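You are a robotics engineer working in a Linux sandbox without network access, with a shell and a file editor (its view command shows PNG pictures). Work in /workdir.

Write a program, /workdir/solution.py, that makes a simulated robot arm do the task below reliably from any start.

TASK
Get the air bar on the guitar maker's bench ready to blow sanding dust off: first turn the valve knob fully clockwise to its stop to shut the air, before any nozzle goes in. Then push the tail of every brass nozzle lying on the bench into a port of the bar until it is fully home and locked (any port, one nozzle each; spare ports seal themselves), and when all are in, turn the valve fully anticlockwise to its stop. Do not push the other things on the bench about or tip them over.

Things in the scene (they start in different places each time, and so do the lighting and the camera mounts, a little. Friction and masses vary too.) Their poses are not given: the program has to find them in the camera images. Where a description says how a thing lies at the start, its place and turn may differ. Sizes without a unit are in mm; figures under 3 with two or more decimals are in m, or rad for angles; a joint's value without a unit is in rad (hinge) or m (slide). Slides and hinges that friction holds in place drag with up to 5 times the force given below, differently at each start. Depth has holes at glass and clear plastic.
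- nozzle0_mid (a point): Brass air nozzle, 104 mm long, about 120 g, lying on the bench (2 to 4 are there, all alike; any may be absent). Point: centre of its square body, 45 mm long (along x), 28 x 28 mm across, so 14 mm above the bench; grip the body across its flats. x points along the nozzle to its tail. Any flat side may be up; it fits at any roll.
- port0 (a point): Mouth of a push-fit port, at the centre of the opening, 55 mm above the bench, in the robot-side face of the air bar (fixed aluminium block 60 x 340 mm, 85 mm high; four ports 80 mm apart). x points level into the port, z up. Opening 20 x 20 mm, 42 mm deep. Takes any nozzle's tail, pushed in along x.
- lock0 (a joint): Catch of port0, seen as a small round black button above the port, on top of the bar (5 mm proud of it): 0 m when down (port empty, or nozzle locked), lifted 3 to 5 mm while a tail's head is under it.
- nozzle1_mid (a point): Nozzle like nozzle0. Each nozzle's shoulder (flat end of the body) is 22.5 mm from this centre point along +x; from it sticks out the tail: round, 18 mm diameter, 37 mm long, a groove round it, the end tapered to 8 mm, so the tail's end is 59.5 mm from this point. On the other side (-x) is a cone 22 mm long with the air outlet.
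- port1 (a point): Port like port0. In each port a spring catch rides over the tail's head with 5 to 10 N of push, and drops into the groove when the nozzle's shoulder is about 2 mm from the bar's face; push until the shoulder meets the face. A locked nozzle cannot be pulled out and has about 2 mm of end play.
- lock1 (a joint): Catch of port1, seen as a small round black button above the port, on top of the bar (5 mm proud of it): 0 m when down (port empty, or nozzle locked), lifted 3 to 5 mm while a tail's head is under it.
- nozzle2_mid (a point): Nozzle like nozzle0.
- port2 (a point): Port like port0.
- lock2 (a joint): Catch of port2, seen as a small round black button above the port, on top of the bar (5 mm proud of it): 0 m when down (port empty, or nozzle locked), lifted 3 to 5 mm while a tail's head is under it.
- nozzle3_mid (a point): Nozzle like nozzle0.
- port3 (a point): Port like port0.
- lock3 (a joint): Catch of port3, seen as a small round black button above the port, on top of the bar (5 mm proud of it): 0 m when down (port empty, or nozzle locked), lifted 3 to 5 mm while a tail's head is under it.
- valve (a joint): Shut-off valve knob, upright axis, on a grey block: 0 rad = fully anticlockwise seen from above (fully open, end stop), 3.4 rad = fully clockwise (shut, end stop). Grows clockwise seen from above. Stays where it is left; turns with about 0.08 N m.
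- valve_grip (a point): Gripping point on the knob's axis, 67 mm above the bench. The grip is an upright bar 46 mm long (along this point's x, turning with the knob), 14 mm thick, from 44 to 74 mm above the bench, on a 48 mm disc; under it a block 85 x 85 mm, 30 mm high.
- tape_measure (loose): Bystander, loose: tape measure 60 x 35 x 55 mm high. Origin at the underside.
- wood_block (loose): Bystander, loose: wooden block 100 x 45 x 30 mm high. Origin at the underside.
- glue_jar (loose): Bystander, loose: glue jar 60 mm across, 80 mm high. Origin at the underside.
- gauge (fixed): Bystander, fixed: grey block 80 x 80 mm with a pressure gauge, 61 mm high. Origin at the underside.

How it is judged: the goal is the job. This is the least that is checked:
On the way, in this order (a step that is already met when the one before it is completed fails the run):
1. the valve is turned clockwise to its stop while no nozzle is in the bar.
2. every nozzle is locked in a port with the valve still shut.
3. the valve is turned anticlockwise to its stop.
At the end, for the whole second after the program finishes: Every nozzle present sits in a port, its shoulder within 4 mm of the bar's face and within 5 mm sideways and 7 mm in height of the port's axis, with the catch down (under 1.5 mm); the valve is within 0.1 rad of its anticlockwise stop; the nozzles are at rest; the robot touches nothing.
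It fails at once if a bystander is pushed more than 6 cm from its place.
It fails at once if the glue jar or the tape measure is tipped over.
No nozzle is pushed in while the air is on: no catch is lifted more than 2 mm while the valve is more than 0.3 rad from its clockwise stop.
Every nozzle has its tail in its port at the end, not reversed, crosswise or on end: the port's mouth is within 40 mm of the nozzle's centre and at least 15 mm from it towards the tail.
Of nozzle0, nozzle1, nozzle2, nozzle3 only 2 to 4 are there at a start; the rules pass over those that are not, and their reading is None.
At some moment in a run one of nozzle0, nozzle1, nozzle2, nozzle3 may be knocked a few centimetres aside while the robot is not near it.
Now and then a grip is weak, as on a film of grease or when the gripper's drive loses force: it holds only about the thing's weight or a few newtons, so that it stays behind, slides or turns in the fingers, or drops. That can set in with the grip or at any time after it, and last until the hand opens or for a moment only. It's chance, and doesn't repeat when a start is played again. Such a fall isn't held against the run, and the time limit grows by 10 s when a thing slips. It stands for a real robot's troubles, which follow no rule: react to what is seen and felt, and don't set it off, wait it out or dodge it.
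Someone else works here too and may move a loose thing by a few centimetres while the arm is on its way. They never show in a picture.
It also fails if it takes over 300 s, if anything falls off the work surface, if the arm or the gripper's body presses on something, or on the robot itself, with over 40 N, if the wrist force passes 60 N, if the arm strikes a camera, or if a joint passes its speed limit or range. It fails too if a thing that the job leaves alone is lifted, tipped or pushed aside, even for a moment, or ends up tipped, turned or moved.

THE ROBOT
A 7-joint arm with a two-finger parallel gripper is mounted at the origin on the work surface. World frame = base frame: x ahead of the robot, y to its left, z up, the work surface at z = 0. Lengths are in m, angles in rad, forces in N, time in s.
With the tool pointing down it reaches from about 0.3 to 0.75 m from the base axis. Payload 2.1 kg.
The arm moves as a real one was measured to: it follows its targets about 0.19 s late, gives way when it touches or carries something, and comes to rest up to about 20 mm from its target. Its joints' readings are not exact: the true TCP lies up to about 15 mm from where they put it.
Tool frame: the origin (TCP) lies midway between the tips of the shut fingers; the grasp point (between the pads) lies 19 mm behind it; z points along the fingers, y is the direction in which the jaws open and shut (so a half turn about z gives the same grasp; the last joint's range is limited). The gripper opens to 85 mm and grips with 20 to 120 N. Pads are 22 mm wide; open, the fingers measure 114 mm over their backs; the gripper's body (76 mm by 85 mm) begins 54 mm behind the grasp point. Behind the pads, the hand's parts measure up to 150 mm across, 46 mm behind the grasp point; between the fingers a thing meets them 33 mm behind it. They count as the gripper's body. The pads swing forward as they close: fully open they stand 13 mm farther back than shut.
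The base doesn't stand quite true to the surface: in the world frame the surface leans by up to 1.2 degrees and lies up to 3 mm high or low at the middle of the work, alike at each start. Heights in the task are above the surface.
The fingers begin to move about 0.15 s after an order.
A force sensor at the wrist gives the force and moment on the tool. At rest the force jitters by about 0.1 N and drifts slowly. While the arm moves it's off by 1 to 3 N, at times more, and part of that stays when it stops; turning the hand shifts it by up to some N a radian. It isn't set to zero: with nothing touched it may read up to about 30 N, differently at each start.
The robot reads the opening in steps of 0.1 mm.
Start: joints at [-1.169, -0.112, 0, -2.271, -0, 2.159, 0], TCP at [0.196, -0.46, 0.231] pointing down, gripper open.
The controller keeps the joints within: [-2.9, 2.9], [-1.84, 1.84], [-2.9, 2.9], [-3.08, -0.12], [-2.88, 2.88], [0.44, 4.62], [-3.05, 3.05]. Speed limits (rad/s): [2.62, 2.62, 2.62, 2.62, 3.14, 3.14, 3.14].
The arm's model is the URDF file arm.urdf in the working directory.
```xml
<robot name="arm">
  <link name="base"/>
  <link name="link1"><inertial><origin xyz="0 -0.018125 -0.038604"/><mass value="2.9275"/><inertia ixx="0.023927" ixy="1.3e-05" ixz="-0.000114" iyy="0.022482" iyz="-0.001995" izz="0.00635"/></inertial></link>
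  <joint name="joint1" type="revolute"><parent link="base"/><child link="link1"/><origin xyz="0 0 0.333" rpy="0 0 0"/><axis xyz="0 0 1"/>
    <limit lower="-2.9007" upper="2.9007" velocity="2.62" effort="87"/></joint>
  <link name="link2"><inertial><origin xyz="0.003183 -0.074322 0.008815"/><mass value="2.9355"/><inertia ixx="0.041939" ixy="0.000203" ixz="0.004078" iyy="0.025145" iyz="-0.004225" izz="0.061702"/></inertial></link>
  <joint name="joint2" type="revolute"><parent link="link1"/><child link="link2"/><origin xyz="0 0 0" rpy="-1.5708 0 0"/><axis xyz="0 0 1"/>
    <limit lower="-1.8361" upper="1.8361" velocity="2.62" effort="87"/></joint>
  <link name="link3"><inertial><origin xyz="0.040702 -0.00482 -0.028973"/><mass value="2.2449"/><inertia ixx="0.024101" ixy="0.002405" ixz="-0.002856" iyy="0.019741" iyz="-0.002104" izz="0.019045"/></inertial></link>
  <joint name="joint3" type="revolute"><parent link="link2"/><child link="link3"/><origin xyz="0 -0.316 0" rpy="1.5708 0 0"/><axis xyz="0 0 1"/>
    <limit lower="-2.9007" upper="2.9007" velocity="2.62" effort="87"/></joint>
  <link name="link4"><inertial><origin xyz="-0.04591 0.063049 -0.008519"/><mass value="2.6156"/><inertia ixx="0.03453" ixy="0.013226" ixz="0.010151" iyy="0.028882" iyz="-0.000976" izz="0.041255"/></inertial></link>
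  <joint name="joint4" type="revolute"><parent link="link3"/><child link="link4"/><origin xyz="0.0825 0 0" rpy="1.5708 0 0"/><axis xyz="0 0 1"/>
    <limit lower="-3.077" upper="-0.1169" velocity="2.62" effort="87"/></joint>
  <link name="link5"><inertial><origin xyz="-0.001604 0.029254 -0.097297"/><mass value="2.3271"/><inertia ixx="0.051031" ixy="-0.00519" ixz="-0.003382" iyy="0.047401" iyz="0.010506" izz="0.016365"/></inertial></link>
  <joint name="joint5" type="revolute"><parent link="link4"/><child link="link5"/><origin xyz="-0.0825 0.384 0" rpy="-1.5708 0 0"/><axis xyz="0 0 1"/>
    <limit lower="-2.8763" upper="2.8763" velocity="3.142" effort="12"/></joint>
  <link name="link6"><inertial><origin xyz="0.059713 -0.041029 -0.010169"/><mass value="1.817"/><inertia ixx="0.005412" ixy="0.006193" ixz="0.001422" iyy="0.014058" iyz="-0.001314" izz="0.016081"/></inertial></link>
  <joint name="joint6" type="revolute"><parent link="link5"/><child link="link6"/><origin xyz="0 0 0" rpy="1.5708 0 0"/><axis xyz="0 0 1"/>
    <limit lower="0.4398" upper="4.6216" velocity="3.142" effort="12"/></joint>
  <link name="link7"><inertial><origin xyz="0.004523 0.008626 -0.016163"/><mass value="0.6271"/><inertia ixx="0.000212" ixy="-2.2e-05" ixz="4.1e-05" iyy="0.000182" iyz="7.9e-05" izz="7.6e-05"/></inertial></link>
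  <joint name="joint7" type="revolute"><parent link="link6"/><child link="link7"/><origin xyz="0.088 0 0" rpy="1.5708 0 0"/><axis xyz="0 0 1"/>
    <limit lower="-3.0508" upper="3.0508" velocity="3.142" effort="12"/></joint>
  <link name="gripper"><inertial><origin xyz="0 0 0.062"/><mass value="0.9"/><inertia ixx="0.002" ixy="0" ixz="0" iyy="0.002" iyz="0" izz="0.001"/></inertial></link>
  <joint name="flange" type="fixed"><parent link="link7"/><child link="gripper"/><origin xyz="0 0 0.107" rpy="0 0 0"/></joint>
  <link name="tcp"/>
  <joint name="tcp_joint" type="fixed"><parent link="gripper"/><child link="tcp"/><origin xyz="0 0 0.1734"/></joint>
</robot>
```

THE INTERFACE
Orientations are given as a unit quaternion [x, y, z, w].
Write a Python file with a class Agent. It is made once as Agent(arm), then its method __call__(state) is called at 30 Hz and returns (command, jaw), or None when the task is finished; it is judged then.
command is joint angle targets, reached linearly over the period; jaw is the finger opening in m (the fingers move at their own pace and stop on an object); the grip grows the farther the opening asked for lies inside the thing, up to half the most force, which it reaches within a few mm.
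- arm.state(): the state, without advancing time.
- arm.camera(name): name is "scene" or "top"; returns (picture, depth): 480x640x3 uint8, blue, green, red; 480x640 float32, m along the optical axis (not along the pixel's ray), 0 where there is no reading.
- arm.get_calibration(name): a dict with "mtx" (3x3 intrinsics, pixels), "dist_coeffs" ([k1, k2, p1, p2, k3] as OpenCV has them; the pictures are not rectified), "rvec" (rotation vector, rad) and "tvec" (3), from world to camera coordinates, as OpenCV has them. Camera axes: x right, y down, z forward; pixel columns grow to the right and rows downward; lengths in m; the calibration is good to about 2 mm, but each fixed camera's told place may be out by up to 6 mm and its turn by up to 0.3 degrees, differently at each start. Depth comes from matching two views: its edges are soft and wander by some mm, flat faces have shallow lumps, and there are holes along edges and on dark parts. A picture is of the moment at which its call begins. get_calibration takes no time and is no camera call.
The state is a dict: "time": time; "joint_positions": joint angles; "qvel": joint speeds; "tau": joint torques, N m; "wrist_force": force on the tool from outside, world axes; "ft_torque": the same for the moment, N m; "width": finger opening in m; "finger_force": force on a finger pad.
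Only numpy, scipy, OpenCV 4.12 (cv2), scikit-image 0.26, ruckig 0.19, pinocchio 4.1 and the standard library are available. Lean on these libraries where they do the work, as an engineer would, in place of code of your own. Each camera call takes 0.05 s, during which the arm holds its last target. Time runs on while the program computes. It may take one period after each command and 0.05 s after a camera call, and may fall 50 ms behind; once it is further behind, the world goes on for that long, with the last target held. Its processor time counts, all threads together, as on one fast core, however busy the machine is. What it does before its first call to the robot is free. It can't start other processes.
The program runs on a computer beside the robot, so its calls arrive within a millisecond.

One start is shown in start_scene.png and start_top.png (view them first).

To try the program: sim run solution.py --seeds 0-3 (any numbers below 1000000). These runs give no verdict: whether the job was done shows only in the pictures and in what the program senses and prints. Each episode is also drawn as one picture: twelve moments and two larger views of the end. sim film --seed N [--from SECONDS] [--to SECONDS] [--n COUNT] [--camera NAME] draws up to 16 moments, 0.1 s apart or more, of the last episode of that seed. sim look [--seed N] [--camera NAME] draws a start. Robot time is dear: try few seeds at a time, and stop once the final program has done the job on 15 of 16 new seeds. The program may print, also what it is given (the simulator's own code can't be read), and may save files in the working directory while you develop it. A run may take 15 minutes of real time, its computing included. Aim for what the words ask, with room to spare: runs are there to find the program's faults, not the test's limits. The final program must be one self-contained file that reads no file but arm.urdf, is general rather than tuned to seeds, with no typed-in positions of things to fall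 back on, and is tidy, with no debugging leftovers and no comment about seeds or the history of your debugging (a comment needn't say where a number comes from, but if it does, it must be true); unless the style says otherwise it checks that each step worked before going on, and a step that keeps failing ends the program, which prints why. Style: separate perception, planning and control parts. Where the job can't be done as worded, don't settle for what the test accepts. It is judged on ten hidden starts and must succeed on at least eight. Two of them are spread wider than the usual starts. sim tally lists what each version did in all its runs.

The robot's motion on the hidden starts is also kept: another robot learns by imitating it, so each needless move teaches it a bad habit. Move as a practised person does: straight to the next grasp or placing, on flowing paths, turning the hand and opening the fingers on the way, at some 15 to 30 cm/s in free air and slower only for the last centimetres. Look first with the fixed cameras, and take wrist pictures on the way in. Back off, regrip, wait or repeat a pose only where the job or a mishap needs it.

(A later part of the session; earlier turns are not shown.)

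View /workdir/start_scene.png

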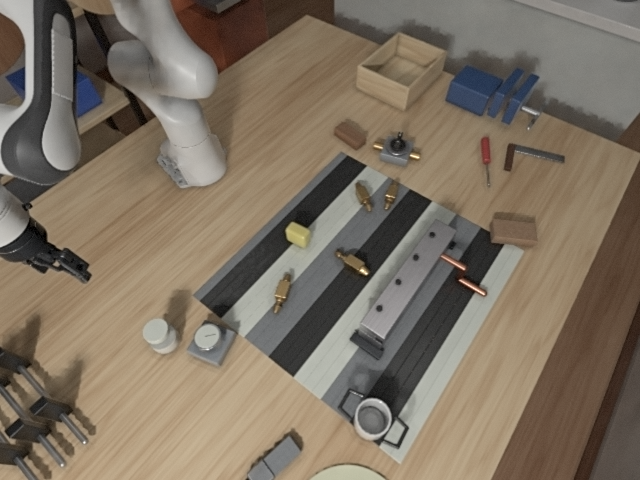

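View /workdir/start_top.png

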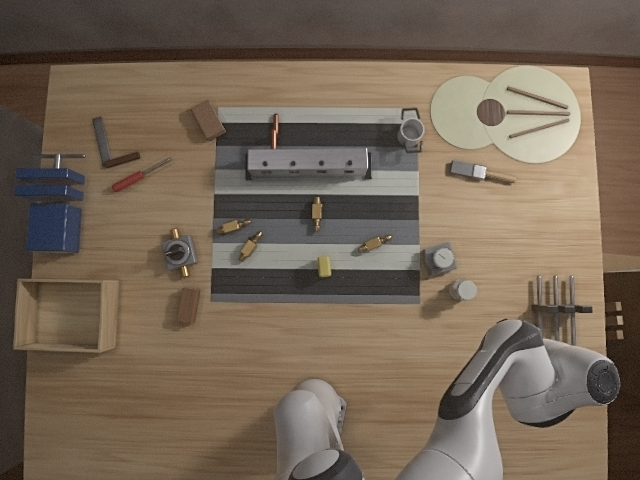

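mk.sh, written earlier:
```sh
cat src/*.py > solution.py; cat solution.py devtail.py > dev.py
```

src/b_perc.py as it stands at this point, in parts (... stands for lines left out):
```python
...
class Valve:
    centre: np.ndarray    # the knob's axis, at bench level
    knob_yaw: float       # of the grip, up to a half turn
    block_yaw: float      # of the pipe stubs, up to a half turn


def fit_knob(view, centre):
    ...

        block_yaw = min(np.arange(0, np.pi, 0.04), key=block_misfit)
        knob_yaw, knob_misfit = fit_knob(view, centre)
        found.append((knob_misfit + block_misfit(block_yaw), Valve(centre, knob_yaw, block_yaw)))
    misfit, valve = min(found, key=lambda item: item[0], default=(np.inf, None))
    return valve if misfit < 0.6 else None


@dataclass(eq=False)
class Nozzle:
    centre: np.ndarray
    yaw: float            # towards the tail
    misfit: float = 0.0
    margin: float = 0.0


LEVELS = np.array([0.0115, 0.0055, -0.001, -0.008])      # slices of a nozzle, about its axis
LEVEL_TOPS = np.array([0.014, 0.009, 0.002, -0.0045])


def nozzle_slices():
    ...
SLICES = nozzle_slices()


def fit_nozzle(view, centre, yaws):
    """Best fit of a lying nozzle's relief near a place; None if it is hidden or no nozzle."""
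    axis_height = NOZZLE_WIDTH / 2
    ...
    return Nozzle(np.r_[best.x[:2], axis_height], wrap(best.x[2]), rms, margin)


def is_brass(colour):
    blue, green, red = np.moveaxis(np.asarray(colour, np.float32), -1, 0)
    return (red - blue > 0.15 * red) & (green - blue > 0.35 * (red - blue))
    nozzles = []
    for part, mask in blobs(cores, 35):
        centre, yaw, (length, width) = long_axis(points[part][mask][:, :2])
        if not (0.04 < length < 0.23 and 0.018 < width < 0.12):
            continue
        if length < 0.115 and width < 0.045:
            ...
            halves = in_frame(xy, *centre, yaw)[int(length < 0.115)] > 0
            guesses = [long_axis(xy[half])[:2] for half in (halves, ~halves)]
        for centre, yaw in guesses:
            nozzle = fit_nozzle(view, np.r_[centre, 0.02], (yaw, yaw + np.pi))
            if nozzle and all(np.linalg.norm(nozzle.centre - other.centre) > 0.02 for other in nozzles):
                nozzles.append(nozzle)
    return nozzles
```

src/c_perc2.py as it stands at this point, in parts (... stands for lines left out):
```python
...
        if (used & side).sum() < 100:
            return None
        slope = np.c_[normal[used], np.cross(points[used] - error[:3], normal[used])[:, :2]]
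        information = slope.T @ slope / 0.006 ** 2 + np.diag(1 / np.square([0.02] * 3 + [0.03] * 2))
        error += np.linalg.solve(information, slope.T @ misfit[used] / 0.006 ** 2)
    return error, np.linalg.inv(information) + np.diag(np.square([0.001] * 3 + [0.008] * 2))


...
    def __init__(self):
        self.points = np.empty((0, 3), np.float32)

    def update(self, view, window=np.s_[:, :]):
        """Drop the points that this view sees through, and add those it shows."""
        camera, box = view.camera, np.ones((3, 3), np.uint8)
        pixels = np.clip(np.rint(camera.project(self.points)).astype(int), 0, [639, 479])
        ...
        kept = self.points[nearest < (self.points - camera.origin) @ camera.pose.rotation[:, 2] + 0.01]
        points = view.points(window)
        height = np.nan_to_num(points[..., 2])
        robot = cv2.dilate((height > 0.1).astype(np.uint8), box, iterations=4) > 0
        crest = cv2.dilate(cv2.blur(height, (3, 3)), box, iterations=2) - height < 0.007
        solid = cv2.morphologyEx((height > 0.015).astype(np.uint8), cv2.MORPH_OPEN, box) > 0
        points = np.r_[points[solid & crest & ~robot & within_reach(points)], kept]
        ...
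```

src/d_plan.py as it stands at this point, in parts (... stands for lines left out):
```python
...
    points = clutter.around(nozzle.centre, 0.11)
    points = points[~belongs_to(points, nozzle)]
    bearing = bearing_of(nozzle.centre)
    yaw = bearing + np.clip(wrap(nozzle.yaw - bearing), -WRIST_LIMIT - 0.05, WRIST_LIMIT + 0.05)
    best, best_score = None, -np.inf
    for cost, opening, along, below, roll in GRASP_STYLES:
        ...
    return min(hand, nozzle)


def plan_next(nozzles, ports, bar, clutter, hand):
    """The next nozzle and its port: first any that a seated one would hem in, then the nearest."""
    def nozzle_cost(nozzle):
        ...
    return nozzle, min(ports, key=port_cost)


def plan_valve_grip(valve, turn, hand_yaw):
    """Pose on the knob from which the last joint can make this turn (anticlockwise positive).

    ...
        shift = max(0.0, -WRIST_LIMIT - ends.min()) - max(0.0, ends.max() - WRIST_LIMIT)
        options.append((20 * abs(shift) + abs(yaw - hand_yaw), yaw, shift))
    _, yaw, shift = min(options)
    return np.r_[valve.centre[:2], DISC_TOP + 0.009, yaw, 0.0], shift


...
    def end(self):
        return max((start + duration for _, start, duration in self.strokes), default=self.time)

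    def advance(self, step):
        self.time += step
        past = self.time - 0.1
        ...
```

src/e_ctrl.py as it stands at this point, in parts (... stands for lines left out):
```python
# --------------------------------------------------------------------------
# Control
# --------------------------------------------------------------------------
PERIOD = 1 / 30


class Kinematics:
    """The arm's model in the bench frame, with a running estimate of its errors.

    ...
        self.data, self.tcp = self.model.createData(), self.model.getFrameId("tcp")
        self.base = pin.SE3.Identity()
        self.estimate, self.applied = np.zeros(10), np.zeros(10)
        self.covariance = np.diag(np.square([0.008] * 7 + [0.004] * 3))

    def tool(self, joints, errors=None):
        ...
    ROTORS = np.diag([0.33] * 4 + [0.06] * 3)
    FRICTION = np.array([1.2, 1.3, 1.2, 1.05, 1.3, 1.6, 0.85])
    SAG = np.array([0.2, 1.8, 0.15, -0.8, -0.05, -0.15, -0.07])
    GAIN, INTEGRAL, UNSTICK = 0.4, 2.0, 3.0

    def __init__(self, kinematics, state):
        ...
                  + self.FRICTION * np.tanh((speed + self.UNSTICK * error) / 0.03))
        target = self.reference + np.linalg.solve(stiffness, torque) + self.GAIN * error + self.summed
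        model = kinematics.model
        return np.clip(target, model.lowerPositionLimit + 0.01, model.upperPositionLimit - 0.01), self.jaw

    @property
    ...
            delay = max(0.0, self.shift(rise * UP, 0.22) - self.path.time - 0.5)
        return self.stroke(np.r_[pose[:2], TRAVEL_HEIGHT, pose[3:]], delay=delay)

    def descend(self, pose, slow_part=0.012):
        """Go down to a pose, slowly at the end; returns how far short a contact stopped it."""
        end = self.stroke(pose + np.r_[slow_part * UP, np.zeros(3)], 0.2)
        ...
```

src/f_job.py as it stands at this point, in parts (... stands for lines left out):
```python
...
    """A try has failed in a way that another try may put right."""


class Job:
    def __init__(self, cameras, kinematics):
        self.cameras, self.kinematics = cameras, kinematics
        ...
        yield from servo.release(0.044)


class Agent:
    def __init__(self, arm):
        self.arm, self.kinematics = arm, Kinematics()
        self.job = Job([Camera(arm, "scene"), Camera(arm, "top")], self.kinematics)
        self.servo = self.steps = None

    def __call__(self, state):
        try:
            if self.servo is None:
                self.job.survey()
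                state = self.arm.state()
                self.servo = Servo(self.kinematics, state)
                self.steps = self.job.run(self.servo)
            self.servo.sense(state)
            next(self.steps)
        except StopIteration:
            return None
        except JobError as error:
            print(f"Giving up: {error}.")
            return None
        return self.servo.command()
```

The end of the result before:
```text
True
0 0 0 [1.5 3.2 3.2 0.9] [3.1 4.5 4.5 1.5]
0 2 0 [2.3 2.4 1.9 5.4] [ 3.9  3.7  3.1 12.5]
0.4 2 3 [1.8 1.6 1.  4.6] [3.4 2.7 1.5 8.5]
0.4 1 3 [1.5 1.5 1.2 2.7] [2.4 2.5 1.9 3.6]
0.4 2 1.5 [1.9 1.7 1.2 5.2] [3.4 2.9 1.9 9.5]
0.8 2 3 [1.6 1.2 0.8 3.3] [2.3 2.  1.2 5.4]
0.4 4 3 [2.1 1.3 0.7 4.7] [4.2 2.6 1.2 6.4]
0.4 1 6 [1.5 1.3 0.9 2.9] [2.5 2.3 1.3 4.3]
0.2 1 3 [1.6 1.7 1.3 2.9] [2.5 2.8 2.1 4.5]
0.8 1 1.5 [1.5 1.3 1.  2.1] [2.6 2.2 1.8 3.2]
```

```bash
cd /workdir; python3 - <<'E'
import re
def sub(f,a,b):
    s=open(f).read();assert a in s,(f,a);open(f,'w').write(s.replace(a,b))
def between(f,a,b,new):
    s=open(f).read();i=s.index(a);j=s.index(b,i) if b else len(s);open(f,'w').write(s[:i]+new+s[j:])
P='src/b_perc.py'
between(P,'def fit_nozzle','def is_brass','''class Patch:
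    """The pixels round a place that are not hidden by anything taller than a lying nozzle."""
    STEPS = -np.diff(np.r_[NOZZLE_WIDTH / 2 + LEVEL_TOPS, 0.0])

    def __init__(self, view, centre, yaw):
        window = view.camera.window(centre, 0.075)
        height = view.points(window)[..., 2]
        along, across = in_frame(view.at_height(0.02, window), *centre[:2], yaw)
        tall = cv2.dilate((height > 0.042).astype(np.uint8), np.ones((5, 5), np.uint8)) > 0
        seen = (abs(along) < 0.066) & (abs(across) < 0.028) & np.isfinite(height) & ~tall
        core = (abs(along) < 0.045) & (abs(across) < 0.012)
        self.in_view = seen[core].sum() / max(core.sum(), 40)
        self.height, self.colour = height[seen], view.colour[window][seen]
        self.crossings = np.array([view.at_height(NOZZLE_WIDTH / 2 + level, window)[seen] for level in LEVELS], float)

    def relief(self, pose):
        """Heights that a nozzle at (x, y, yaw) would show in these pixels."""
        filled = [ndimage.map_coordinates(plate, [1000 * along + 80, 1000 * across + 40], order=1)
                  for plate, along, across in zip(SLICES, *in_frame(self.crossings, *pose))]
        return self.STEPS @ np.maximum.accumulate(filled)

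    def misfit(self, pose):
        return self.relief(pose) - self.height


def fit_nozzle(view, centre, yaw):
    """The nozzle that lies about here, either way round; None if it is hidden or no nozzle."""
    patch = Patch(view, centre, yaw)
    if patch.in_view < 0.8:
        return None
    best = min((least_squares(patch.misfit, [*(centre - 0.004 * heading(way))[:2], way], method="lm",
                              x_scale=[0.01, 0.01, 0.3], xtol=1e-3, ftol=3e-3, max_nfev=30)
                for way in (yaw, yaw + np.pi)), key=lambda fit: fit.cost)
    body, rms = patch.relief(best.x) > 0.024, np.sqrt(np.mean(best.fun ** 2))
    if rms > 0.0052 or body.sum() < 15 or not is_brass(np.median(patch.colour[body], axis=0)):
        return None
    return Nozzle(np.r_[best.x[:2], NOZZLE_WIDTH / 2], wrap(best.x[2]), rms)


def still_there(view, nozzle):
    """Whether a nozzle lies where it was last seen; None if too much of the place is hidden."""
    patch = Patch(view, nozzle.centre, nozzle.yaw)
    if patch.in_view < 0.3:
        return None
    pose = (*nozzle.centre[:2], nozzle.yaw)
    relief = patch.relief(pose)
    rms = np.sqrt(np.mean((relief - patch.height)[relief > 0.002] ** 2))
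    print("still", patch.in_view, rms)
    return bool(rms < 0.0075)


''')
sub(P,"    margin: float = 0.0\n","")
sub(P,"fit_nozzle(view, np.r_[centre, 0.02], (yaw, yaw + np.pi))","fit_nozzle(view, np.r_[centre, 0.02], yaw)")
sub(P,"all(np.linalg.norm(nozzle.centre - other.centre) > 0.02 for other in nozzles)","not any(nozzle.same_as(other) for other in nozzles)")
sub(P,"    misfit: float = 0.0\n","""    misfit: float = 0.0

    def same_as(self, other):
        return np.linalg.norm(self.centre - other.centre) < 0.022
""")
sub(P,"if not (0.04 < length < 0.23 and 0.018 < width < 0.12):","if not (0.04 < length < 0.23 and 0.018 < width < 0.12 and mask.sum() < 900):")
s=open(P).read()+'''def merge_nozzles(from_top, from_scene):
    """One list from both cameras' lists; the steeper top view tells tail from cone best."""
    merged = list(from_top)
    for nozzle in from_scene:
        twin = next((other for other in from_top if nozzle.same_as(other)), None)
        if twin is None:
            merged.append(nozzle)
        elif abs(wrap(nozzle.yaw - twin.yaw)) < 0.3:
            twin.centre = (twin.centre + nozzle.centre) / 2
            twin.yaw += wrap(nozzle.yaw - twin.yaw) / 2
    return sorted(merged, key=lambda nozzle: nozzle.misfit)


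def shoulder_gap(view, bar, port):
    """How far a nozzle in a port stands off the bar: inf if the port is empty, None if hidden."""
    mouth = bar.mouths[port]
    window = view.camera.window(mouth - 0.06 * heading(bar.yaw), 0.06)
    height = view.points(window)[..., 2]
    along, across = in_frame(view.at_height(PORT_HEIGHT + 0.006, window), *mouth[:2], bar.yaw)
    lane = (along < -0.02) & (along > -0.11) & (abs(across) < 0.006)
    if lane.sum() < 30 or np.mean(height[lane] < 0.078) < 0.85:
        return None
    filled = np.mean(height[lane & np.isfinite(height)] > 0.04)
    print("gap", view.camera.name, port, 0.02 + 0.09 * filled - SHOULDER - CONE_END)
    return 0.02 + 0.09 * filled - SHOULDER - CONE_END if filled > 0.2 else np.inf


'''
open(P,'w').write(s)
P='src/c_perc2.py'
sub(P,"[0.001] * 3 + [0.008] * 2","[0.001] * 3 + [0.005] * 2")
sub(P,"[0.02] * 3 + [0.03] * 2","[0.02] * 3 + [0.06] * 2")
sub(P,'''    def update(self, view, window=np.s_[:, :]):
        """Drop the points that this view sees through, and add those it shows."""''','''    def update(self, view, hand, window=np.s_[:, :]):
        """Drop the points that this view sees through, and add those it shows, bar the hand's."""''')
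sub(P,"        robot = cv2.dilate((height > 0.1).astype(np.uint8), box, iterations=4) > 0\n","""        by_hand = (np.linalg.norm(points[..., :2] - hand[:2], axis=-1) < 0.09) & (height > hand[2] - 0.02)
        robot = cv2.dilate((by_hand | (height > 0.1)).astype(np.uint8), box, iterations=4) > 0
""")
P='src/d_plan.py'
sub(P,"-WRIST_LIMIT - 0.05, WRIST_LIMIT + 0.05","-WRIST_LIMIT, WRIST_LIMIT")
between(P,"def plan_next","def plan_valve_grip",'''def choose_nozzle(nozzles, bar, clutter, hand):
    """First any that a seated one would hem in, last any that is hemmed in now, else the nearest."""
    def cost(nozzle):
        gap = -in_frame(nozzle.centre, *bar.mouths[0, :2], bar.yaw)[0]
        squeeze = max(0.0, 0.008 - plan_grasp(nozzle, clutter).clearance)
        return np.linalg.norm(nozzle.centre - hand) - 10 * max(0.0, 0.14 - gap) + 50 * squeeze

    return min(nozzles, key=cost)


def choose_port(ports, nozzle, others, bar, clutter):
    """The nearest port with a clear way in that leaves the other nozzles free to be picked up."""
    def cost(port):
        squeeze = max(0.0, 0.012 - port_clearance(bar, port, clutter))
        seat = bar.mouths[port] - 0.04 * heading(bar.yaw)
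        overhang = sum(np.linalg.norm((other.centre - seat)[:2]) < 0.09 for other in others)
        return np.linalg.norm(bar.mouths[port] - nozzle.centre) + 50 * squeeze + 0.3 * overhang

    return min(ports, key=cost)


def port_pose(bar, port, tail, depth):
    """Pose that puts a held nozzle's tail (given in the tool frame) this deep into a port."""
    return np.r_[bar.mouths[port] + depth * heading(bar.yaw) - tool_rotation(bar.yaw) @ tail, bar.yaw, 0.0, 0.0]


''')
sub(P,"DISC_TOP + 0.009, yaw, 0.0], shift","DISC_TOP + 0.010, yaw, 0.0, 0.0], shift")
P='src/e_ctrl.py'
sub(P,"0.4, 2.0, 3.0","0.6, 1.5, 4.0")
sub(P,"[0.008] * 7 + [0.004] * 3","[0.012] * 4 + [0.02] * 3 + [0.004] * 3")
sub(P,"model.lowerPositionLimit + 0.01, model.upperPositionLimit - 0.01","model.lowerPositionLimit + 0.02, model.upperPositionLimit - 0.02")
between(P,"    def descend(",None,'''    def descend(self, pose):
        """Go down to a pose, slowly at the end; returns how far short a contact stopped it."""
        end = self.stroke(pose + np.r_[0.012 * UP, np.zeros(3)], 0.2)
        end = self.stroke(pose, 0.06, delay=max(0.0, end - self.path.time - 0.45))
        self.tare()
        while self.path.time < end:
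            if self.wrench[Z] > 8.0:
                self.halt()
                short = max(self.pose[Z] - pose[Z], 0.0)
                yield from self.until(self.shift(0.004 * UP, 0.06))
                return short
            yield
        return 0.0

    def grip(self, size):
        """Close on a thing of this size; returns whether it is firmly held."""
        self.jaw = max(size - 0.014, 0.0)
        end, firm = self.path.time + 1.0, 0
        while self.path.time < end and firm < 2:
            yield
            firm = firm + 1 if self.holds(size) and self.state["finger_force"] > FIRM_GRIP else 0
        return firm >= 2

    def holds(self, size):
        return abs(self.width - size) < 0.004

    def release(self, opening):
        self.jaw = opening
        end = self.path.time + 0.8
        yield
        while self.path.time < end and self.width < opening - 0.008:
            yield

    def slide(self, direction, distance, limit, top_speed=0.06):
        """Move a held nozzle along a direction, giving way sideways.

        Ends when the hand has stalled against the limit force, has gone the distance,
        or has lost the nozzle.  Returns (how far it went, whether it stalled).
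        """
        start, speed, gone = self.tool.translation, 0.0, deque(maxlen=4)
        end = self.path.time + distance / top_speed + 2.5
        while True:
            against = -self.wrench[:3] @ direction
            side = self.wrench[:3] + against * direction
            gone.append((self.tool.translation - start) @ direction - FLEX * max(against, 0.0))
            stalled = against > limit and gone[-1] - gone[0] < 0.0007
            if stalled or gone[-1] > distance or self.path.time > end or not self.holds(NOZZLE_WIDTH):
                self.halt()
                return gone[-1], stalled
            speed = min(speed + 0.4 * PERIOD, top_speed * np.clip((limit + 10.0 - against) / 10.0, -0.3, 1.0))
            give = 0.002 * side * max(0.0, 1 - 2.5 / (np.linalg.norm(side) + 1e-9))
            self.drift = np.r_[speed * direction + give, np.zeros(3)]
            self.integrating = self.integrating and np.linalg.norm(self.wrench[:3]) < 4.0
            yield

    def twist(self, goal):
        """Turn a gripped knob about the vertical towards a stop expected at a goal yaw.

        Returns whether a stop was met; if not, the grip has gone or the wrist is at its limit.
        """
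        sense, speed = np.sign(goal - self.path.goal[YAW]), 0.0
        self.integrating = False
        while True:
            reference = self.path.at(self.path.time)
            left, against = sense * (goal - reference[YAW]), -sense * self.wrench[5]
            room = WRIST_LIMIT + 0.06 + sense * self.reference[6]
            stopped = against > (0.8 if left < 0.5 else 1.8)
            if stopped or room < 0 or not self.holds(KNOB_WIDTH) or self.state["finger_force"] < FIRM_GRIP / 2:
                self.halt()
                return stopped
            brake = np.sqrt(2 * 4.0 * max(0.0, min(left - 0.2, room - 0.05)) + 0.4 ** 2)
            speed = min(speed + 5.0 * PERIOD, 1.8, brake)
            self.drift = np.r_[2.0 * (self.pose - reference)[:2], 0.0, sense * speed, 0.0, 0.0]
            yield


''')
sub(P,"PERIOD = 1 / 30\n","PERIOD = 1 / 30\nFIRM_GRIP = 20.0       # N on a pad\nFLEX = 0.00025         # m per N by which the hand yields without the joint readings showing it\n")
sub(P,"def twist(self, goal):","def twist(self, sense, goal):")
sub(P,"        sense, speed = np.sign(goal - self.path.goal[YAW]), 0.0\n        self.integrating = False\n","        speed, self.integrating = 0.0, False\n")
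P='src/f_job.py'
between(P,"class Job:","class Agent",'''SHUT, OPEN = -1, 1          # sense of the knob's turn, anticlockwise positive
SEATED = TAIL_END - SHOULDER      # depth of a seated tail's end
STAND_OFF = 0.016                 # of the tail's end from the bar, before the push
PORT_OPENING, KNOB_OPENING = 0.044, 0.048
MOST_MISHAPS, TIME_LIMIT = 10, 285.0


class Job:
    """The steps of the job, as generators that run for one control period at a time."""

    def __init__(self, scene, top, kinematics):
        """Survey the bench with the arm still at its start."""
        self.scene, self.top, self.kinematics = scene, top, kinematics
        views = [scene.shoot(), top.shoot()]
        self.bar = register_cameras(views)
        kinematics.base = pin.SE3.Interpolate(*(camera.pose * camera.told_pose.inverse() for camera in (scene, top)), 0.5)
        self.valve = merge_valves(find_valve(views[1]), find_valve(views[0]))
        self.lying = merge_nozzles(find_nozzles(views[1]), find_nozzles(views[0]))[:4]
        if not self.lying:
            raise JobError("no camera shows a nozzle")
        self.count, self.seated, self.mishaps = len(self.lying), [], 0
        self.clutter = Clutter()
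        for view in views:
            self.clutter.update(view, self.hand_in(view))
        self.servo = Servo(kinematics, scene.arm.state())

    def run(self):
        yield from self.turn_valve(SHUT)
        while True:
            try:
                if len(self.seated) < self.count:
                    yield from self.mount_next()
                else:
                    yield from self.turn_valve(OPEN)
                    break
            except Mishap as mishap:
                self.note(mishap)
                yield from self.recover()
        yield from self.rise()

    def note(self, mishap):
        print(f"Mishap: {mishap}.")
        self.mishaps += 1
        if self.mishaps > MOST_MISHAPS:
            raise JobError(f"too many mishaps, the last: {mishap}")

    # Looking

    def hand_in(self, view):
        return self.kinematics.tool(view.joints)[0].translation

    def look(self, place=None):
        """A scene picture; it corrects the arm's model, and the clutter round a place."""
        view, kinematics = self.scene.shoot(), self.kinematics
        seen = measure_wrist(view, kinematics.tool(view.joints, kinematics.estimate)[0])
        if seen is not None:
            kinematics.correct(kinematics.sensitivity(view.joints, -WRIST_MIDDLE * UP), *seen)
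            print("wrist", seen[0] * 1e3)
        if place is not None:
            self.clutter.update(view, self.hand_in(view), self.scene.window(place, 0.13))
        return view

    def take_stock(self):
        """Bring the list of lying nozzles up to date; returns whether all are accounted for."""
        views = [self.look(), self.top.shoot()]
        found = merge_nozzles(find_nozzles(views[1]), find_nozzles(views[0]))
        hidden = [nozzle for nozzle in self.lying if not any(nozzle.same_as(other) for other in found)
                  and all(still_there(view, nozzle) is not False for view in views)]
        self.count = min(4, max(self.count, len(self.seated) + len(found)))
        self.lying = (found + hidden)[:self.count - len(self.seated)]
        for view in views:
            self.clutter.update(view, self.hand_in(view))
        return len(self.lying) + len(self.seated) == self.count

    def gaps(self, ports):
        """Each port's shoulder gap, as far as a camera shows it."""
        gaps = dict.fromkeys(ports)
        for camera in (self.top, self.scene):
            hidden = [port for port in ports if gaps[port] is None]
            if hidden:
                view = camera.shoot()
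                gaps.update({port: shoulder_gap(view, self.bar, port) for port in hidden})
        return {port: gap for port, gap in gaps.items() if gap is not None}

    def recover(self):
        """Let go, and find the nozzles again; the arm moves aside only if it hides one."""
        servo = self.servo
        yield from servo.release(max(servo.jaw, PORT_OPENING))
        yield from self.rise()
        bearing = bearing_of(servo.path.goal)
        for aside in (None, min(bearing + 0.6, 1.2), -1.1):
            if aside is not None:
                yield from servo.until(servo.head_for(np.r_[0.42 * heading(aside), aside, 0.0, 0.0]))
            if self.take_stock():
                return
            for port, gap in self.gaps([port for port in range(4) if port not in self.seated]).items():
                if np.isfinite(gap):
                    yield from self.finish_insertion(port, gap)
                    return (yield from self.recover())
        raise JobError("a nozzle is lost: it neither lies flat on the bench nor sits in a port")

    def rise(self):
        servo = self.servo
        yield from servo.until(servo.shift((TRAVEL_HEIGHT - servo.path.goal[Z]) * UP, 0.22) + servo.DELAY)

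    # The valve

    def turn_valve(self, sense):
        """Turn the knob to a stop, with a new grip whenever the old one will go no further."""
        servo, valve = self.servo, self.valve
        surprise = None
        for attempt in range(6):
            turn = VALVE_TRAVEL - valve.angle if sense == SHUT else valve.angle
            pose, shift = plan_valve_grip(valve, sense * (max(turn, 0.0) + 0.1), servo.path.goal[YAW])
            if attempt and abs(pose[YAW] - servo.path.goal[YAW]) < 1.0:
                yield from servo.until(servo.stroke(np.r_[pose[:SWIVEL], servo.path.goal[SWIVEL]]) + servo.DELAY)
            else:
                pose[SWIVEL] = self.kinematics.swivel_for(pose, shift, servo.reference) if shift else 0.0
                yield from self.reach_valve(pose, check_ports=sense == OPEN and attempt == 0)
            servo.tare()
            stopped = False
            if (yield from servo.grip(KNOB_WIDTH)):
                stopped = yield from servo.twist(sense, pose[YAW] + sense * turn)
            turned = servo.pose[YAW] - pose[YAW]
            if not stopped:                  # jaws that are pried open let the knob lag behind
                turned -= sense * np.clip((servo.width - KNOB_WIDTH) / 0.022, 0.0, min(0.5, abs(turned)))
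            valve.knob_yaw, valve.angle = pose[YAW] + turned, valve.angle - turned
            print("valve", pose, shift, stopped, turn, turned, servo.width)
            yield from servo.release(KNOB_OPENING - 0.01)
            if stopped and (abs(turn - sense * turned) < 0.3 or (surprise is not None and abs(turned) < 0.1)):
                valve.angle = VALVE_TRAVEL if sense == SHUT else 0.0
                return
            surprise = turned if stopped else None
            print("The knob is not surely at its stop; taking a new grip.")
        raise JobError("the valve will not turn to its stop")

    def reach_valve(self, pose, check_ports):
        servo = self.servo
        for _ in range(3):
            arrival = servo.head_for(pose)
            for lead in (1.3, 0.9, 0.5):
                if servo.path.time < arrival - lead + 0.2:
                    yield from servo.until(arrival - lead)
                    if check_ports and lead == 0.9:
                        continue
                    self.look()
                    yield
            if check_ports:
                yield from self.check_ports()
            servo.jaw = KNOB_OPENING
            if (yield from servo.descend(pose)) < 0.008:
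                return
        raise JobError("the hand meets something on its way down to the valve")

    def check_ports(self):
        """Before the air goes on: every nozzle must be seen home, as far as it can be seen."""
        for port, gap in self.gaps(self.seated).items():
            if gap > 0.008:
                self.seated.remove(port)
                raise Mishap(f"port {port} has no nozzle fully home")
        yield

    # The nozzles

    def mount_next(self):
        servo = self.servo
        nozzle = choose_nozzle(self.lying, self.bar, self.clutter, servo.path.goal[:3])
        nozzle, grasp = yield from self.reach_nozzle(nozzle)
        self.lying.remove(nozzle)
        self.clutter.forget(nozzle)
        if (yield from servo.descend(grasp.pose)) > 0.008:
            raise Mishap("a finger met something on the way down to a nozzle")
        if not (yield from servo.grip(NOZZLE_WIDTH)):
            yield from servo.release(grasp.opening)
            if not (yield from servo.grip(NOZZLE_WIDTH)):
                raise Mishap("no firm grip on a nozzle's flats")
        tool = servo.tool
        level = tool.rotation[:, 0] * [1.0, 1.0, 0.0]
        tail = tool.actInv(nozzle.centre + TAIL_END * level) * [1.0, 0.0, 1.0]
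        print("grasp", grasp, "tail", tail * 1e3)
        port = yield from self.carry(nozzle, tail)
        if not (yield from self.insert(port, tail)):
            yield from self.put_down(grasp)
            raise Mishap(f"a nozzle would not go into port {port}")

    def reach_nozzle(self, nozzle):
        """Move above a nozzle, making sure at the last moment that it still lies there."""
        servo = self.servo
        grasp = plan_grasp(nozzle, self.clutter)
        arrival = servo.head_for(grasp.pose)
        yield from servo.until(arrival - 0.95)
        for lead in (0.95, 0.45):
            if servo.path.time > arrival - lead + 0.25 and lead > 0.45:
                continue
            yield from servo.until(arrival - lead)
            view = self.look(nozzle.centre)
            if still_there(view, nozzle) is False:
                nozzle = self.follow(nozzle, view)
            grasp = plan_grasp(nozzle, self.clutter)
            if abs(grasp.pose - servo.path.goal)[[X, Y, YAW, ROLL]].max() > 0.004:
                arrival = max(arrival, servo.head_for(grasp.pose))
            yield
        yield from servo.until(arrival - 0.38)
        servo.jaw = grasp.opening
        return nozzle, grasp

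    def follow(self, nozzle, view):
        """The new place of a nozzle that has been moved a little."""
        self.lying.remove(nozzle)
        found = [new for new in find_nozzles(view, view.camera.window(nozzle.centre, 0.15))
                 if not any(new.same_as(other) for other in self.lying)]
        if not found:
            raise Mishap("a nozzle is no longer where it lay")
        moved = min(found, key=lambda new: np.linalg.norm(new.centre - nozzle.centre))
        if abs(wrap(moved.yaw - nozzle.yaw)) > np.pi - 0.5:
            moved.yaw = wrap(moved.yaw + np.pi)
        print("followed", nozzle, moved)
        self.lying.append(moved)
        return moved

    def holding(self, steps):
        """Run a move for as long as the nozzle stays in the fingers."""
        while True:
            if not self.servo.holds(NOZZLE_WIDTH):
                self.servo.path.brake()
                raise Mishap("a nozzle slipped out of the fingers")
            try:
                next(steps)
            except StopIteration as finished:
                return finished.value
            yield

    def carry(self, nozzle, tail):
        """Bring the held nozzle in front of a free port, which is returned."""
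        servo, bar = self.servo, self.bar
        free = [port for port in range(4) if port not in self.seated]
        port = choose_port(free, nozzle, self.lying, bar, self.clutter)
        yield from self.holding(servo.until(servo.head_for(port_pose(bar, port, tail, -STAND_OFF)) - 0.45))
        self.look(bar.mouths[port] - 0.07 * heading(bar.yaw))
        if port_clearance(bar, port, self.clutter) < 0.004:
            port = choose_port(free, nozzle, self.lying, bar, self.clutter)
            yield from self.holding(servo.until(servo.head_for(port_pose(bar, port, tail, -STAND_OFF)) - 0.38))
        yield from self.holding(servo.until(servo.stroke(port_pose(bar, port, tail, -STAND_OFF), 0.2)))
        return port

    def insert(self, port, tail):
        """Push the held nozzle home and let go of it; returns False, still holding it, if it won't go."""
        servo, bar = self.servo, self.bar
        inward, sideways = heading(bar.yaw), heading(bar.yaw + np.pi / 2)
        for offset in ((0, 0), (0, 0.006), (0.006, 0), (0, -0.006), (-0.006, 0)):
            if any(offset):
                aim = port_pose(bar, port, tail, -0.008) + np.r_[offset[0] * sideways + offset[1] * UP, np.zeros(3)]
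                yield from self.holding(servo.until(servo.stroke(aim, 0.06) + servo.DELAY))
            servo.tare()
            start = (servo.tool.act(tail) - bar.mouths[port]) @ inward
            print("before", turn_z(-bar.yaw) @ (servo.tool.act(tail) - bar.mouths[port]) * 1e3)
            gone, stalled = yield from servo.slide(inward, SEATED + 0.008 - start, 17.0)
            depth = start + gone
            print("pushed", port, stalled, depth, servo.wrench[:3], turn_z(-bar.yaw) @ (servo.tool.act(tail - [0.02, 0, 0]) - bar.mouths[port]) * 1e3)
            if not stalled:
                self.note("a nozzle slipped in the fingers on its way in")
                yield from self.push_again(port, port_pose(bar, port, tail, SEATED - 0.012))
                return True
            if depth > SEATED - 0.005:
                self.learn_from_seat(port, tail)
            elif not (yield from servo.slide(-inward, depth + 0.006, 13.0))[1]:
                continue
            self.seated.append(port)
            yield from servo.release(PORT_OPENING)
            return True
        yield from servo.until(servo.stroke(port_pose(bar, port, tail, -STAND_OFF), 0.06))
        return False

    def learn_from_seat(self, port, tail):
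        """A seated tail is on the port's axis, which shows the model's sideways error."""
        kinematics, joints = self.kinematics, np.array(self.servo.state["joint_positions"])
        head, sideways = tail - [0.02, 0.0, 0.0], heading(self.bar.yaw + np.pi / 2)
        surprise = sideways @ (self.bar.mouths[port] - kinematics.tool(joints, kinematics.estimate)[0].act(head))
        kinematics.correct(sideways[None] @ kinematics.sensitivity(joints, head)[:3], np.array([surprise]), 0.0015 ** 2)

    def push_again(self, port, pose):
        """Take a new grip on a nozzle that is part way in, push it home and tug to test the catch."""
        servo, inward = self.servo, heading(self.bar.yaw)
        for _ in range(3):
            yield from servo.release(PORT_OPENING)
            yield from servo.until(servo.stroke(pose, 0.08) + servo.DELAY)
            servo.tare()
            if not (yield from servo.grip(NOZZLE_WIDTH)):
                if servo.width < NOZZLE_WIDTH - 0.004:
                    break
                continue
            yield from servo.slide(inward, 0.032, 17.0)
            if (yield from servo.slide(-inward, 0.008, 13.0))[1]:
                self.seated.append(port)
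                yield from servo.release(PORT_OPENING)
                return
        raise Mishap(f"the nozzle in port {port} did not lock")

    def finish_insertion(self, port, gap):
        """Go to a nozzle that was seen in a port, and push it home."""
        servo = self.servo
        pose = port_pose(self.bar, port, np.array([TAIL_END + 0.003, 0.0, -0.007]), SEATED - max(gap, 0.0))
        servo.jaw = PORT_OPENING
        yield from servo.until(servo.head_for(pose) - 0.38)
        try:
            if (yield from servo.descend(pose)) > 0.008:
                raise Mishap(f"a finger met something on the way down to port {port}")
            yield from self.push_again(port, pose)
        except Mishap as mishap:
            self.note(mishap)

    def put_down(self, grasp):
        """Lay the held nozzle back where it was picked up."""
        yield from self.servo.until(self.servo.head_for(grasp.pose) - 0.38)
        yield from self.servo.descend(grasp.pose + np.r_[0.002 * UP, np.zeros(3)])


''')
between(P,"class Agent",None,'''class Agent:
    def __init__(self, arm):
        self.kinematics = Kinematics()
        self.cameras = Camera(arm, "scene"), Camera(arm, "top")
        self.servo = self.steps = None

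    def __call__(self, state):
        try:
            if self.servo is None:
                job = Job(*self.cameras, self.kinematics)
                self.servo, self.steps = job.servo, job.run()
                state = self.servo.state
            if state["time"] > TIME_LIMIT:
                raise JobError("the time is up")
            self.servo.sense(state)
            next(self.steps)
        except StopIteration:
            print("Done: all nozzles are locked in and the air is on.")
            return None
        except JobError as error:
            print(f"Giving up: {error}.")
            return None
        return self.servo.command()
''')
P='src/b_perc.py'
sub(P,"    block_yaw: float      # of the pipe stubs, up to a half turn\n","    angle: float          # clockwise from the open stop, at which the grip is in line with the pipe stubs\n")
sub(P,"Valve(centre, knob_yaw, block_yaw)))","Valve(centre, knob_yaw, (block_yaw - knob_yaw) % np.pi)))")
sub(P,"    return valve if misfit < 0.6 else None\n",'''    return valve if misfit < 0.6 else None


def merge_valves(from_top, from_scene):
    """The mean of both cameras' findings where they agree."""
    valve = from_top or from_scene
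    if valve is None:
        raise JobError("no camera shows the valve")
    if from_top and from_scene and np.linalg.norm(from_top.centre - from_scene.centre) < 0.012:
        valve.centre = (from_top.centre + from_scene.centre) / 2
        valve.knob_yaw += wrap(from_scene.knob_yaw - valve.knob_yaw, np.pi) / 2
        valve.angle += wrap(from_scene.angle - valve.angle, np.pi) / 2
    return valve
''')
sub('src/d_plan.py',"    def advance(self, step):",'''    def brake(self, duration=0.4):
        """Replace what is left of the path by a smooth stop."""
        here = self.at(self.time)
        velocity = (here - self.at(self.time - 0.02)) / 0.02
        self.base = here - velocity * duration / 2
        self.strokes = [(velocity * duration, self.time - duration, 2 * duration)]

    def advance(self, step):''')
E
sh mk.sh; cat > touch.py <<'E'

def _run(self):
    servo=self.servo;servo.jaw=0.0
    for P in ([.3,-.1],[.3,.2]):
        pose=np.r_[P,.014,0,0,0];a=servo.head_for(pose)
        for l in (.9,.45): yield from servo.until(a-l);self.look()
        yield from servo.descend(pose);yield from servo.wait(.3);self.look();servo.tare();yield
        servo.drift[2]=-.012
        while servo.wrench[2]<3: yield
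        print('touch',servo.pose*1e3);servo.halt()
    yield from self.rise()
    yield from _run0(self)
_run0=Job.run;Job.run=_run
E
cat dev.py touch.py > dev2.py; sim run dev2.py --seeds 1
```

```text
seed 1: stopped at 42.95 s: the program stopped with an error, or used up its computing time (42.95 s, 0.23 s of it while the program computed)
  peaks (forces smoothed over 0.04 s; joint_speed as a share of its limit): {'wrist_N': 22.5, 'joint_speed': 0.66}
  printed:
    Traceback (most recent call last):
      File "/workdir/dev2.py", line 1293, in __call__
        _L['cal']={n:s.arm.get_calibration(n) for n in('scene','top')};_L['est']=s.kinematics.estimate
                     ^^^^^
    AttributeError: 'Agent' object has no attribute 'arm'
    1.30 wrist [ 0.075  6.484 -1.749 18.14   6.116]
    1.75 wrist [-0.187  0.347  0.408  4.459  2.994]
    3.10 wrist [  0.396   0.032   0.114   2.241 -12.363]
    4.02 touch [299.627 -99.352   5.266   1.394   0.      0.   ]
    5.12 wrist [-0.36   0.074  1.458 14.245 -2.181]
    5.57 wrist [  1.07    0.192   0.635  19.525 -10.118]
    6.92 wrist [-1.061  0.486  0.91  17.092  5.775]
    7.87 touch [299.105 199.585   5.093  -1.502   0.      0.   ]
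    10.30 wrist [ 0.428  0.451 -1.25  14.052  1.396]
    10.72 wrist [ 0.853  0.414 -1.296 18.166  0.454]
    11.10 wrist [ 0.059  0.    -0.948  3.16   6.087]
    14.12 valve [ 0.478 -0.394  0.054  1.148  0.     0.   ] 0 True 1.406 -1.442 0.013
    15.82 wrist [ 0.524  0.565 -0.004  1.469 -6.272]
    15.82 still 0.996 0.003796
    16.33 wrist [-0.692  1.082  0.806 16.772 -8.665]
    16.33 still 0.7391 0.003552
    18.08 grasp Grasp(pose=([ 0.51 ,  0.076,  0.007,  0.081, -0.3  ,  0.   ]), opening=0.048, clearance=(0.011533502805855517)) tail [59.194 -0.     1.504]
    18.72 wrist [ -0.95   -0.147   2.841  22.911 -22.89 ]
    19.47 before [-17.576   0.51   -2.031]
    20.87 pushed 2 True 0.03483 [-17.664  -1.361   6.992] [19.15   1.045 -2.388]
    22.00 wrist [ -0.67   -1.77    1.018  21.891 -16.558]
    22.00 still 1 0.003926
    22.52 wrist [ -0.212  -1.136   0.845  12.683 -13.522]
    22.52 still 1 0.002971
    24.10 grasp Grasp(pose=([0.46 , 0.222, 0.007, 2.419, 0.   , 0.   ]), opening=0.056, clearance=(0.08772714501090188)) tail [61.193 -0.    -5.731]
    25.77 wrist [-1.036 -1.433  1.008 15.308 -9.982]
    26.55 before [-15.6     0.855  -0.641]
    27.92 pushed 3 True 0.0334 [-18.113  -0.799   7.579] [18.111  1.471 -0.708]
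    29.42 wrist [-0.097  0.461 -0.639  2.239  7.785]
    29.42 still 0.9939 0.003496
    29.90 wrist [ 0.819  1.36  -1.883  8.007 18.419]
    29.90 still 0.997 0.003349
    31.48 grasp Grasp(pose=([ 0.419, -0.175,  0.007, -2.303,  0.   ,  0.   ]), opening=0.056, clearance=(1.0)) tail [61.603  0.    -6.171]
    33.22 wrist [ -0.142  -1.029   0.052 -21.508  10.616]
    34.00 before [-16.003   1.915  -0.746]
    35.37 pushed 0 True 0.0343 [-17.299  -1.312   7.155] [18.839  1.147 -1.324]
    36.87 wrist [ 0.383  0.84  -0.683 -9.492 11.133]
    37.68 wrist [-0.388  0.192 -0.837 -2.029 13.933]
    37.77 gap top 2 -0.001297
    37.77 gap top 3 0.002846
    37.77 gap top 0 0.0009032
    41.82 valve [ 0.478 -0.394  0.054 -3.436  0.     0.   ] 0 True 3.4 3.409 0.013
    42.95 Done: all nozzles are locked in and the air is on.
seed 1 drawn, picture: /workdir/pics/film_16_1.png
1 run
```

View /workdir/pics/film_16_1.png

```bash
cd /workdir; sed -i 's/s.arm.get_cal/s.cameras[0].arm.get_cal/' devtail.py; sh mk.sh; cat dev.py touch.py > dev2.py; wc -l solution.py; sim run dev2.py --seeds 5-6
```

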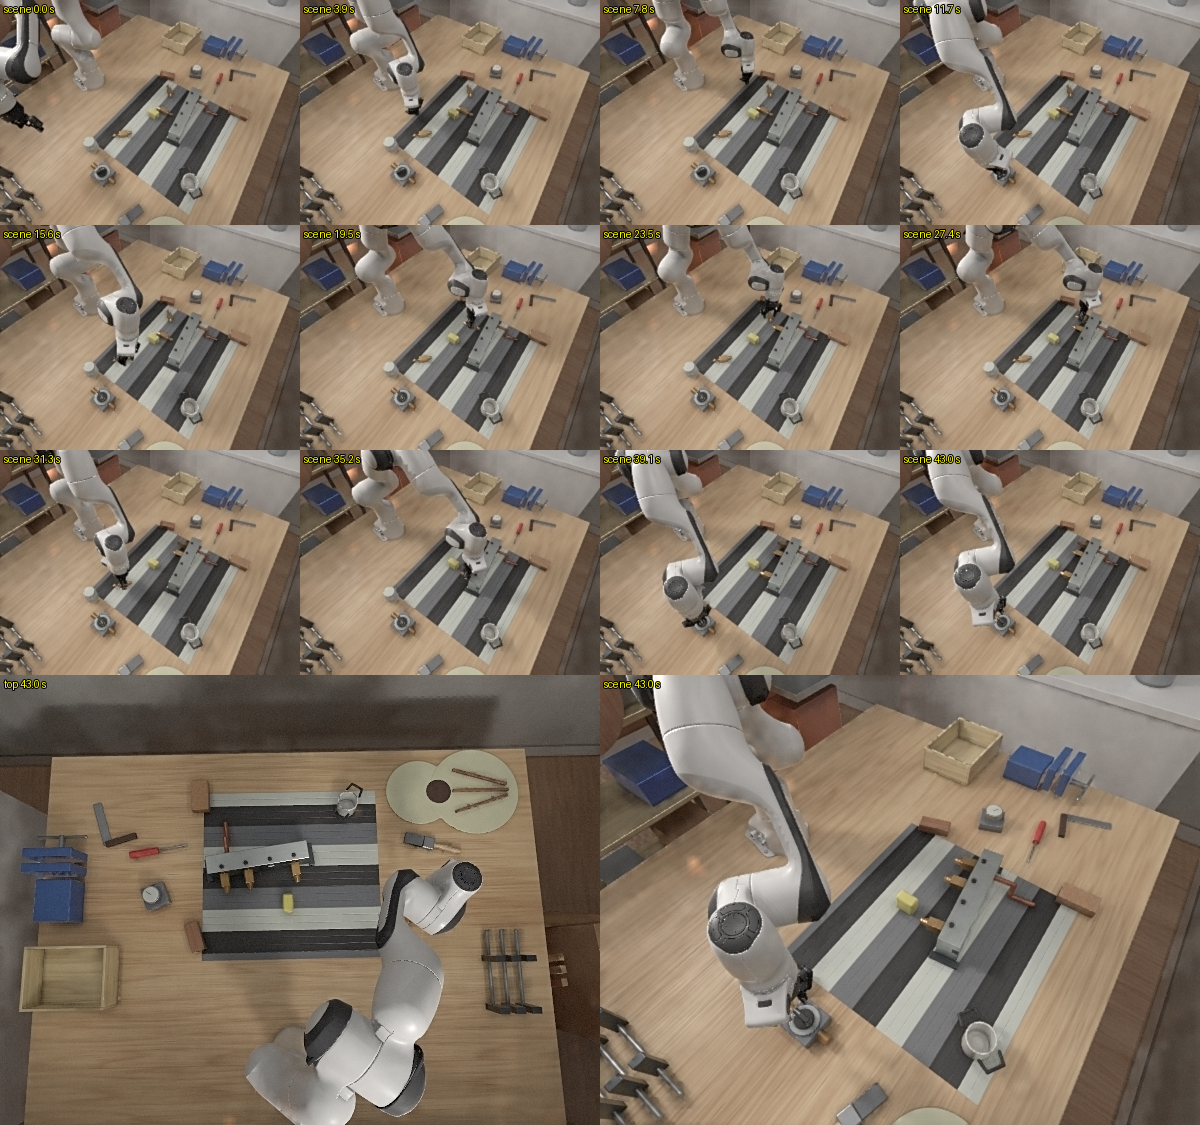

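```text
1274 solution.py
seed 5: ran (43.73 s, 0.31 s of it while the program computed)
  peaks (forces smoothed over 0.04 s; joint_speed as a share of its limit): {'wrist_N': 23.42, 'joint_speed': 0.74}
  printed:
    1.32 wrist [-0.722  1.956  1.06  30.171  2.714]
    1.77 wrist [-1.073  0.733  0.762  4.503  1.698]
    3.12 wrist [-0.909  0.898  0.526 -2.111 -2.803]
    3.88 touch [299.277 -99.281   6.491   2.17    0.      0.   ]
    4.94 wrist [ 0.19  -0.121  0.179 -4.421 -1.753]
    5.39 wrist [-0.414  1.067 -0.464  5.3    0.435]
    6.74 wrist [ -1.541  -1.662   0.428 -15.439   9.984]
    7.49 touch [299.382 199.079   6.626  -2.389   0.      0.   ]
    8.62 wrist [-0.015  0.611  0.009 10.582  2.024]
    9.04 wrist [-0.005  0.955 -0.466 11.626 -1.449]
    9.43 wrist [ -0.895  -1.543   0.498  31.882 -19.892]
    12.34 valve [0.408 0.428 0.054 0.44  0.    0.   ] 0 True 1.24 -1.267 0.013
    13.57 wrist [-1.053 -1.626 -0.117 12.968  2.912]
    13.57 still 0.9793 0.003639
    14.09 wrist [ 0.362  0.595 -0.302 12.412  3.01 ]
    14.09 still 1 0.003814
    15.68 grasp Grasp(pose=([ 0.524,  0.109,  0.007, -0.707,  0.   ,  0.   ]), opening=0.056, clearance=(0.029651927465065658)) tail [61.111  0.    -5.013]
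    16.48 wrist [ 0.417  0.321  0.241  7.49  -3.167]
    17.26 before [-16.25   -0.13   -0.594]
    18.62 pushed 3 True 0.0315 [-20.585   2.035   8.622] [16.841  1.079 -0.896]
    20.79 wrist [ -0.263   0.201   0.34    5.146 -13.731]
    20.79 still 0.7074 0.004023
    21.31 wrist [ 0.36   0.103 -0.017 -5.367  7.935]
    21.31 still 0.9894 0.003434
    22.89 grasp Grasp(pose=([0.438, 0.257, 0.007, 3.198, 0.   , 0.   ]), opening=0.056, clearance=(0.06779834910775143)) tail [62.029 -0.    -5.754]
    25.06 wrist [  0.788   0.028   0.024   0.774 -10.671]
    25.84 before [-15.747  -0.288  -0.59 ]
    27.24 pushed 2 True 0.03123 [-19.589   1.978   9.484] [16.333  1.11  -0.771]
    28.98 wrist [ 0.513 -0.573 -0.525 -3.011  1.796]
    28.98 still 0.9975 0.00322
    29.49 wrist [ 0.905 -0.125 -0.123  9.753  0.704]
    29.49 still 0.9975 0.002685
    31.07 grasp Grasp(pose=([ 0.462, -0.31 ,  0.007,  1.574,  0.   ,  0.   ]), opening=0.056, clearance=(0.040299620825195524)) tail [62.046 -0.    -5.275]
    32.41 wrist [-0.19  -0.295  0.032  0.437  5.365]
    33.19 before [-15.16   -0.771  -1.27 ]
    34.59 pushed 0 True 0.03408 [-18.995   2.308   8.659] [19.055  0.969 -1.136]
    36.23 wrist [ -0.27    1.066   0.697  17.836 -13.001]
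    37.04 wrist [-1.739 -0.984  0.13  23.481 -6.587]
    37.12 gap top 3 -0.002349
    37.12 gap top 2 -0.001297
    37.12 gap top 0 -0.001297
    41.24 valve [ 0.408  0.428  0.054 -0.826  0.     0.   ] 0 True 3.4 3.428 0.013
    42.38 Done: all nozzles are locked in and the air is on.
    log 2 [  1.451   6.501  11.621  -0.964  33.057 -10.13    5.501  -2.588  -1.43    4.642]
seed 6: ran (48.36 s, 0.53 s of it while the program computed)
  peaks (forces smoothed over 0.04 s; joint_speed as a share of its limit): {'wrist_N': 23.53, 'joint_speed': 0.73}; upsets: ['nozzle0 knocked at 21.8 s']
  printed:
    1.54 wrist [ 2.604  3.089  3.438 25.017  6.611]
    1.99 wrist [-0.633 -0.635  0.505 -5.705  2.899]
    3.34 wrist [-1.882  0.427  2.005 17.109 13.69 ]
    4.19 touch [299.421 -99.33    5.491   3.039   0.      0.   ]
    5.29 wrist [-1.247 -1.13   0.289 12.266  7.046]
    5.74 wrist [ -0.195  -0.111  -0.792   4.635 -15.838]
    7.09 wrist [  1.85    1.742  -2.183  18.996 -27.527]
    7.97 touch [299.468 200.252   5.443  -1.29    0.      0.   ]
    9.11 wrist [-1.112  0.883 -0.074 22.672  2.677]
    9.49 wrist [ -0.784  -1.783  -1.251  32.214 -10.841]
    9.91 wrist [-0.898 -1.426 -1.466 24.005  6.459]
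    12.82 valve [0.424 0.414 0.054 1.333 0.    0.   ] 0 True 1.352 -1.354 0.01311
    14.36 wrist [ -1.154   0.028  -0.065  24.809 -22.548]
    14.36 still 0.993 0.004675
    14.84 wrist [ -0.254   0.351  -0.299  11.06  -15.2  ]
    14.84 still 0.9965 0.005233
    16.43 grasp Grasp(pose=([0.569, 0.024, 0.007, 2.264, 0.   , 0.   ]), opening=0.056, clearance=(0.013651601783079916)) tail [61.695 -0.    -5.582]
    18.09 wrist [  0.513  -0.291   0.743  -8.821 -15.08 ]
    18.88 before [-14.67    0.132  -0.419]
    20.27 pushed 1 True 0.03595 [-16.98    2.778   5.858] [20.414  2.207 -0.847]
    21.01 wrist [  0.309   0.423  -0.449  -7.998 -30.549]
    21.52 wrist [ -0.767  -1.255   0.499   1.608 -23.619]
    23.11 grasp Grasp(pose=([ 0.526,  0.223,  0.007, -0.137,  0.   ,  0.   ]), opening=0.056, clearance=(0.07335695918025338)) tail [60.295  0.    -4.389]
    23.77 wrist [-1.756 -1.006  0.215  6.549  4.459]
    24.56 before [-16.321   0.031  -2.282]
    25.99 pushed 3 True 0.03623 [-18.149   1.256   6.775] [20.918  1.562 -1.268]
    26.86 wrist [-0.127  0.578  0.284  4.293 -2.691]
    26.86 still 1 0.01887
    26.86 followed Nozzle(centre=([0.464, 0.019, 0.014]), yaw=(-0.7717849508781924), misfit=(0.0034190069718071873)) Nozzle(centre=([0.483, 0.083, 0.014]), yaw=(-0.7279136184449193), misfit=(0.0028598606198721563))
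    27.38 wrist [ -0.213  -0.11   -0.433 -11.423   5.198]
    27.38 still 0.9959 0.003634
    28.96 grasp Grasp(pose=([ 0.481,  0.084,  0.007, -0.728,  0.   ,  0.   ]), opening=0.056, clearance=(1.0)) tail [61.554  0.    -5.838]
    29.79 wrist [ 1.034  0.658  0.598 -7.55  25.15 ]
    30.57 before [-15.251   0.37   -0.378]
    31.94 pushed 2 True 0.032 [-19.281   2.224   7.58 ] [17.054  0.938 -0.293]
    33.51 wrist [ 0.371  0.535  0.23  -7.601 11.394]
    33.51 still 1 0.0044
    33.99 wrist [ 0.895  0.765 -0.05  -7.512 19.139]
    33.99 still 0.997 0.003606
    35.58 grasp Grasp(pose=([ 0.463, -0.187,  0.007, -2.292,  0.   ,  0.   ]), opening=0.056, clearance=(1.0)) tail [61.525  0.    -5.758]
    37.21 wrist [ 0.21   0.593 -0.27  -2.862 10.727]
    37.99 before [-16.141   1.751  -0.435]
    39.42 pushed 0 True 0.03431 [-20.286   2.495   9.786] [19.611  1.234 -0.517]
    40.86 wrist [-0.487 -0.354  0.031  6.3   -8.736]
    41.64 wrist [ 0.253 -0.58  -0.548 -1.068 -7.192]
    41.73 gap top 1 -0.0002283
    41.73 gap top 3 -0.002
    41.73 gap top 2 -0.00448
    41.73 gap top 0 -0.00092
    45.88 valve [ 0.424  0.414  0.054 -0.021  0.     0.   ] 0 True 3.4 3.431 0.013
    47.01 Done: all nozzles are locked in and the air is on.
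    log 3 [ 3.063  1.216 12.308 -5.987 28.861 -7.007 11.923 -0.09  -2.678  5.428]
seed 5 drawn, picture: /workdir/pics/film_18_5.png
seed 6 drawn, picture: /workdir/pics/film_18_6.png
2 run
```

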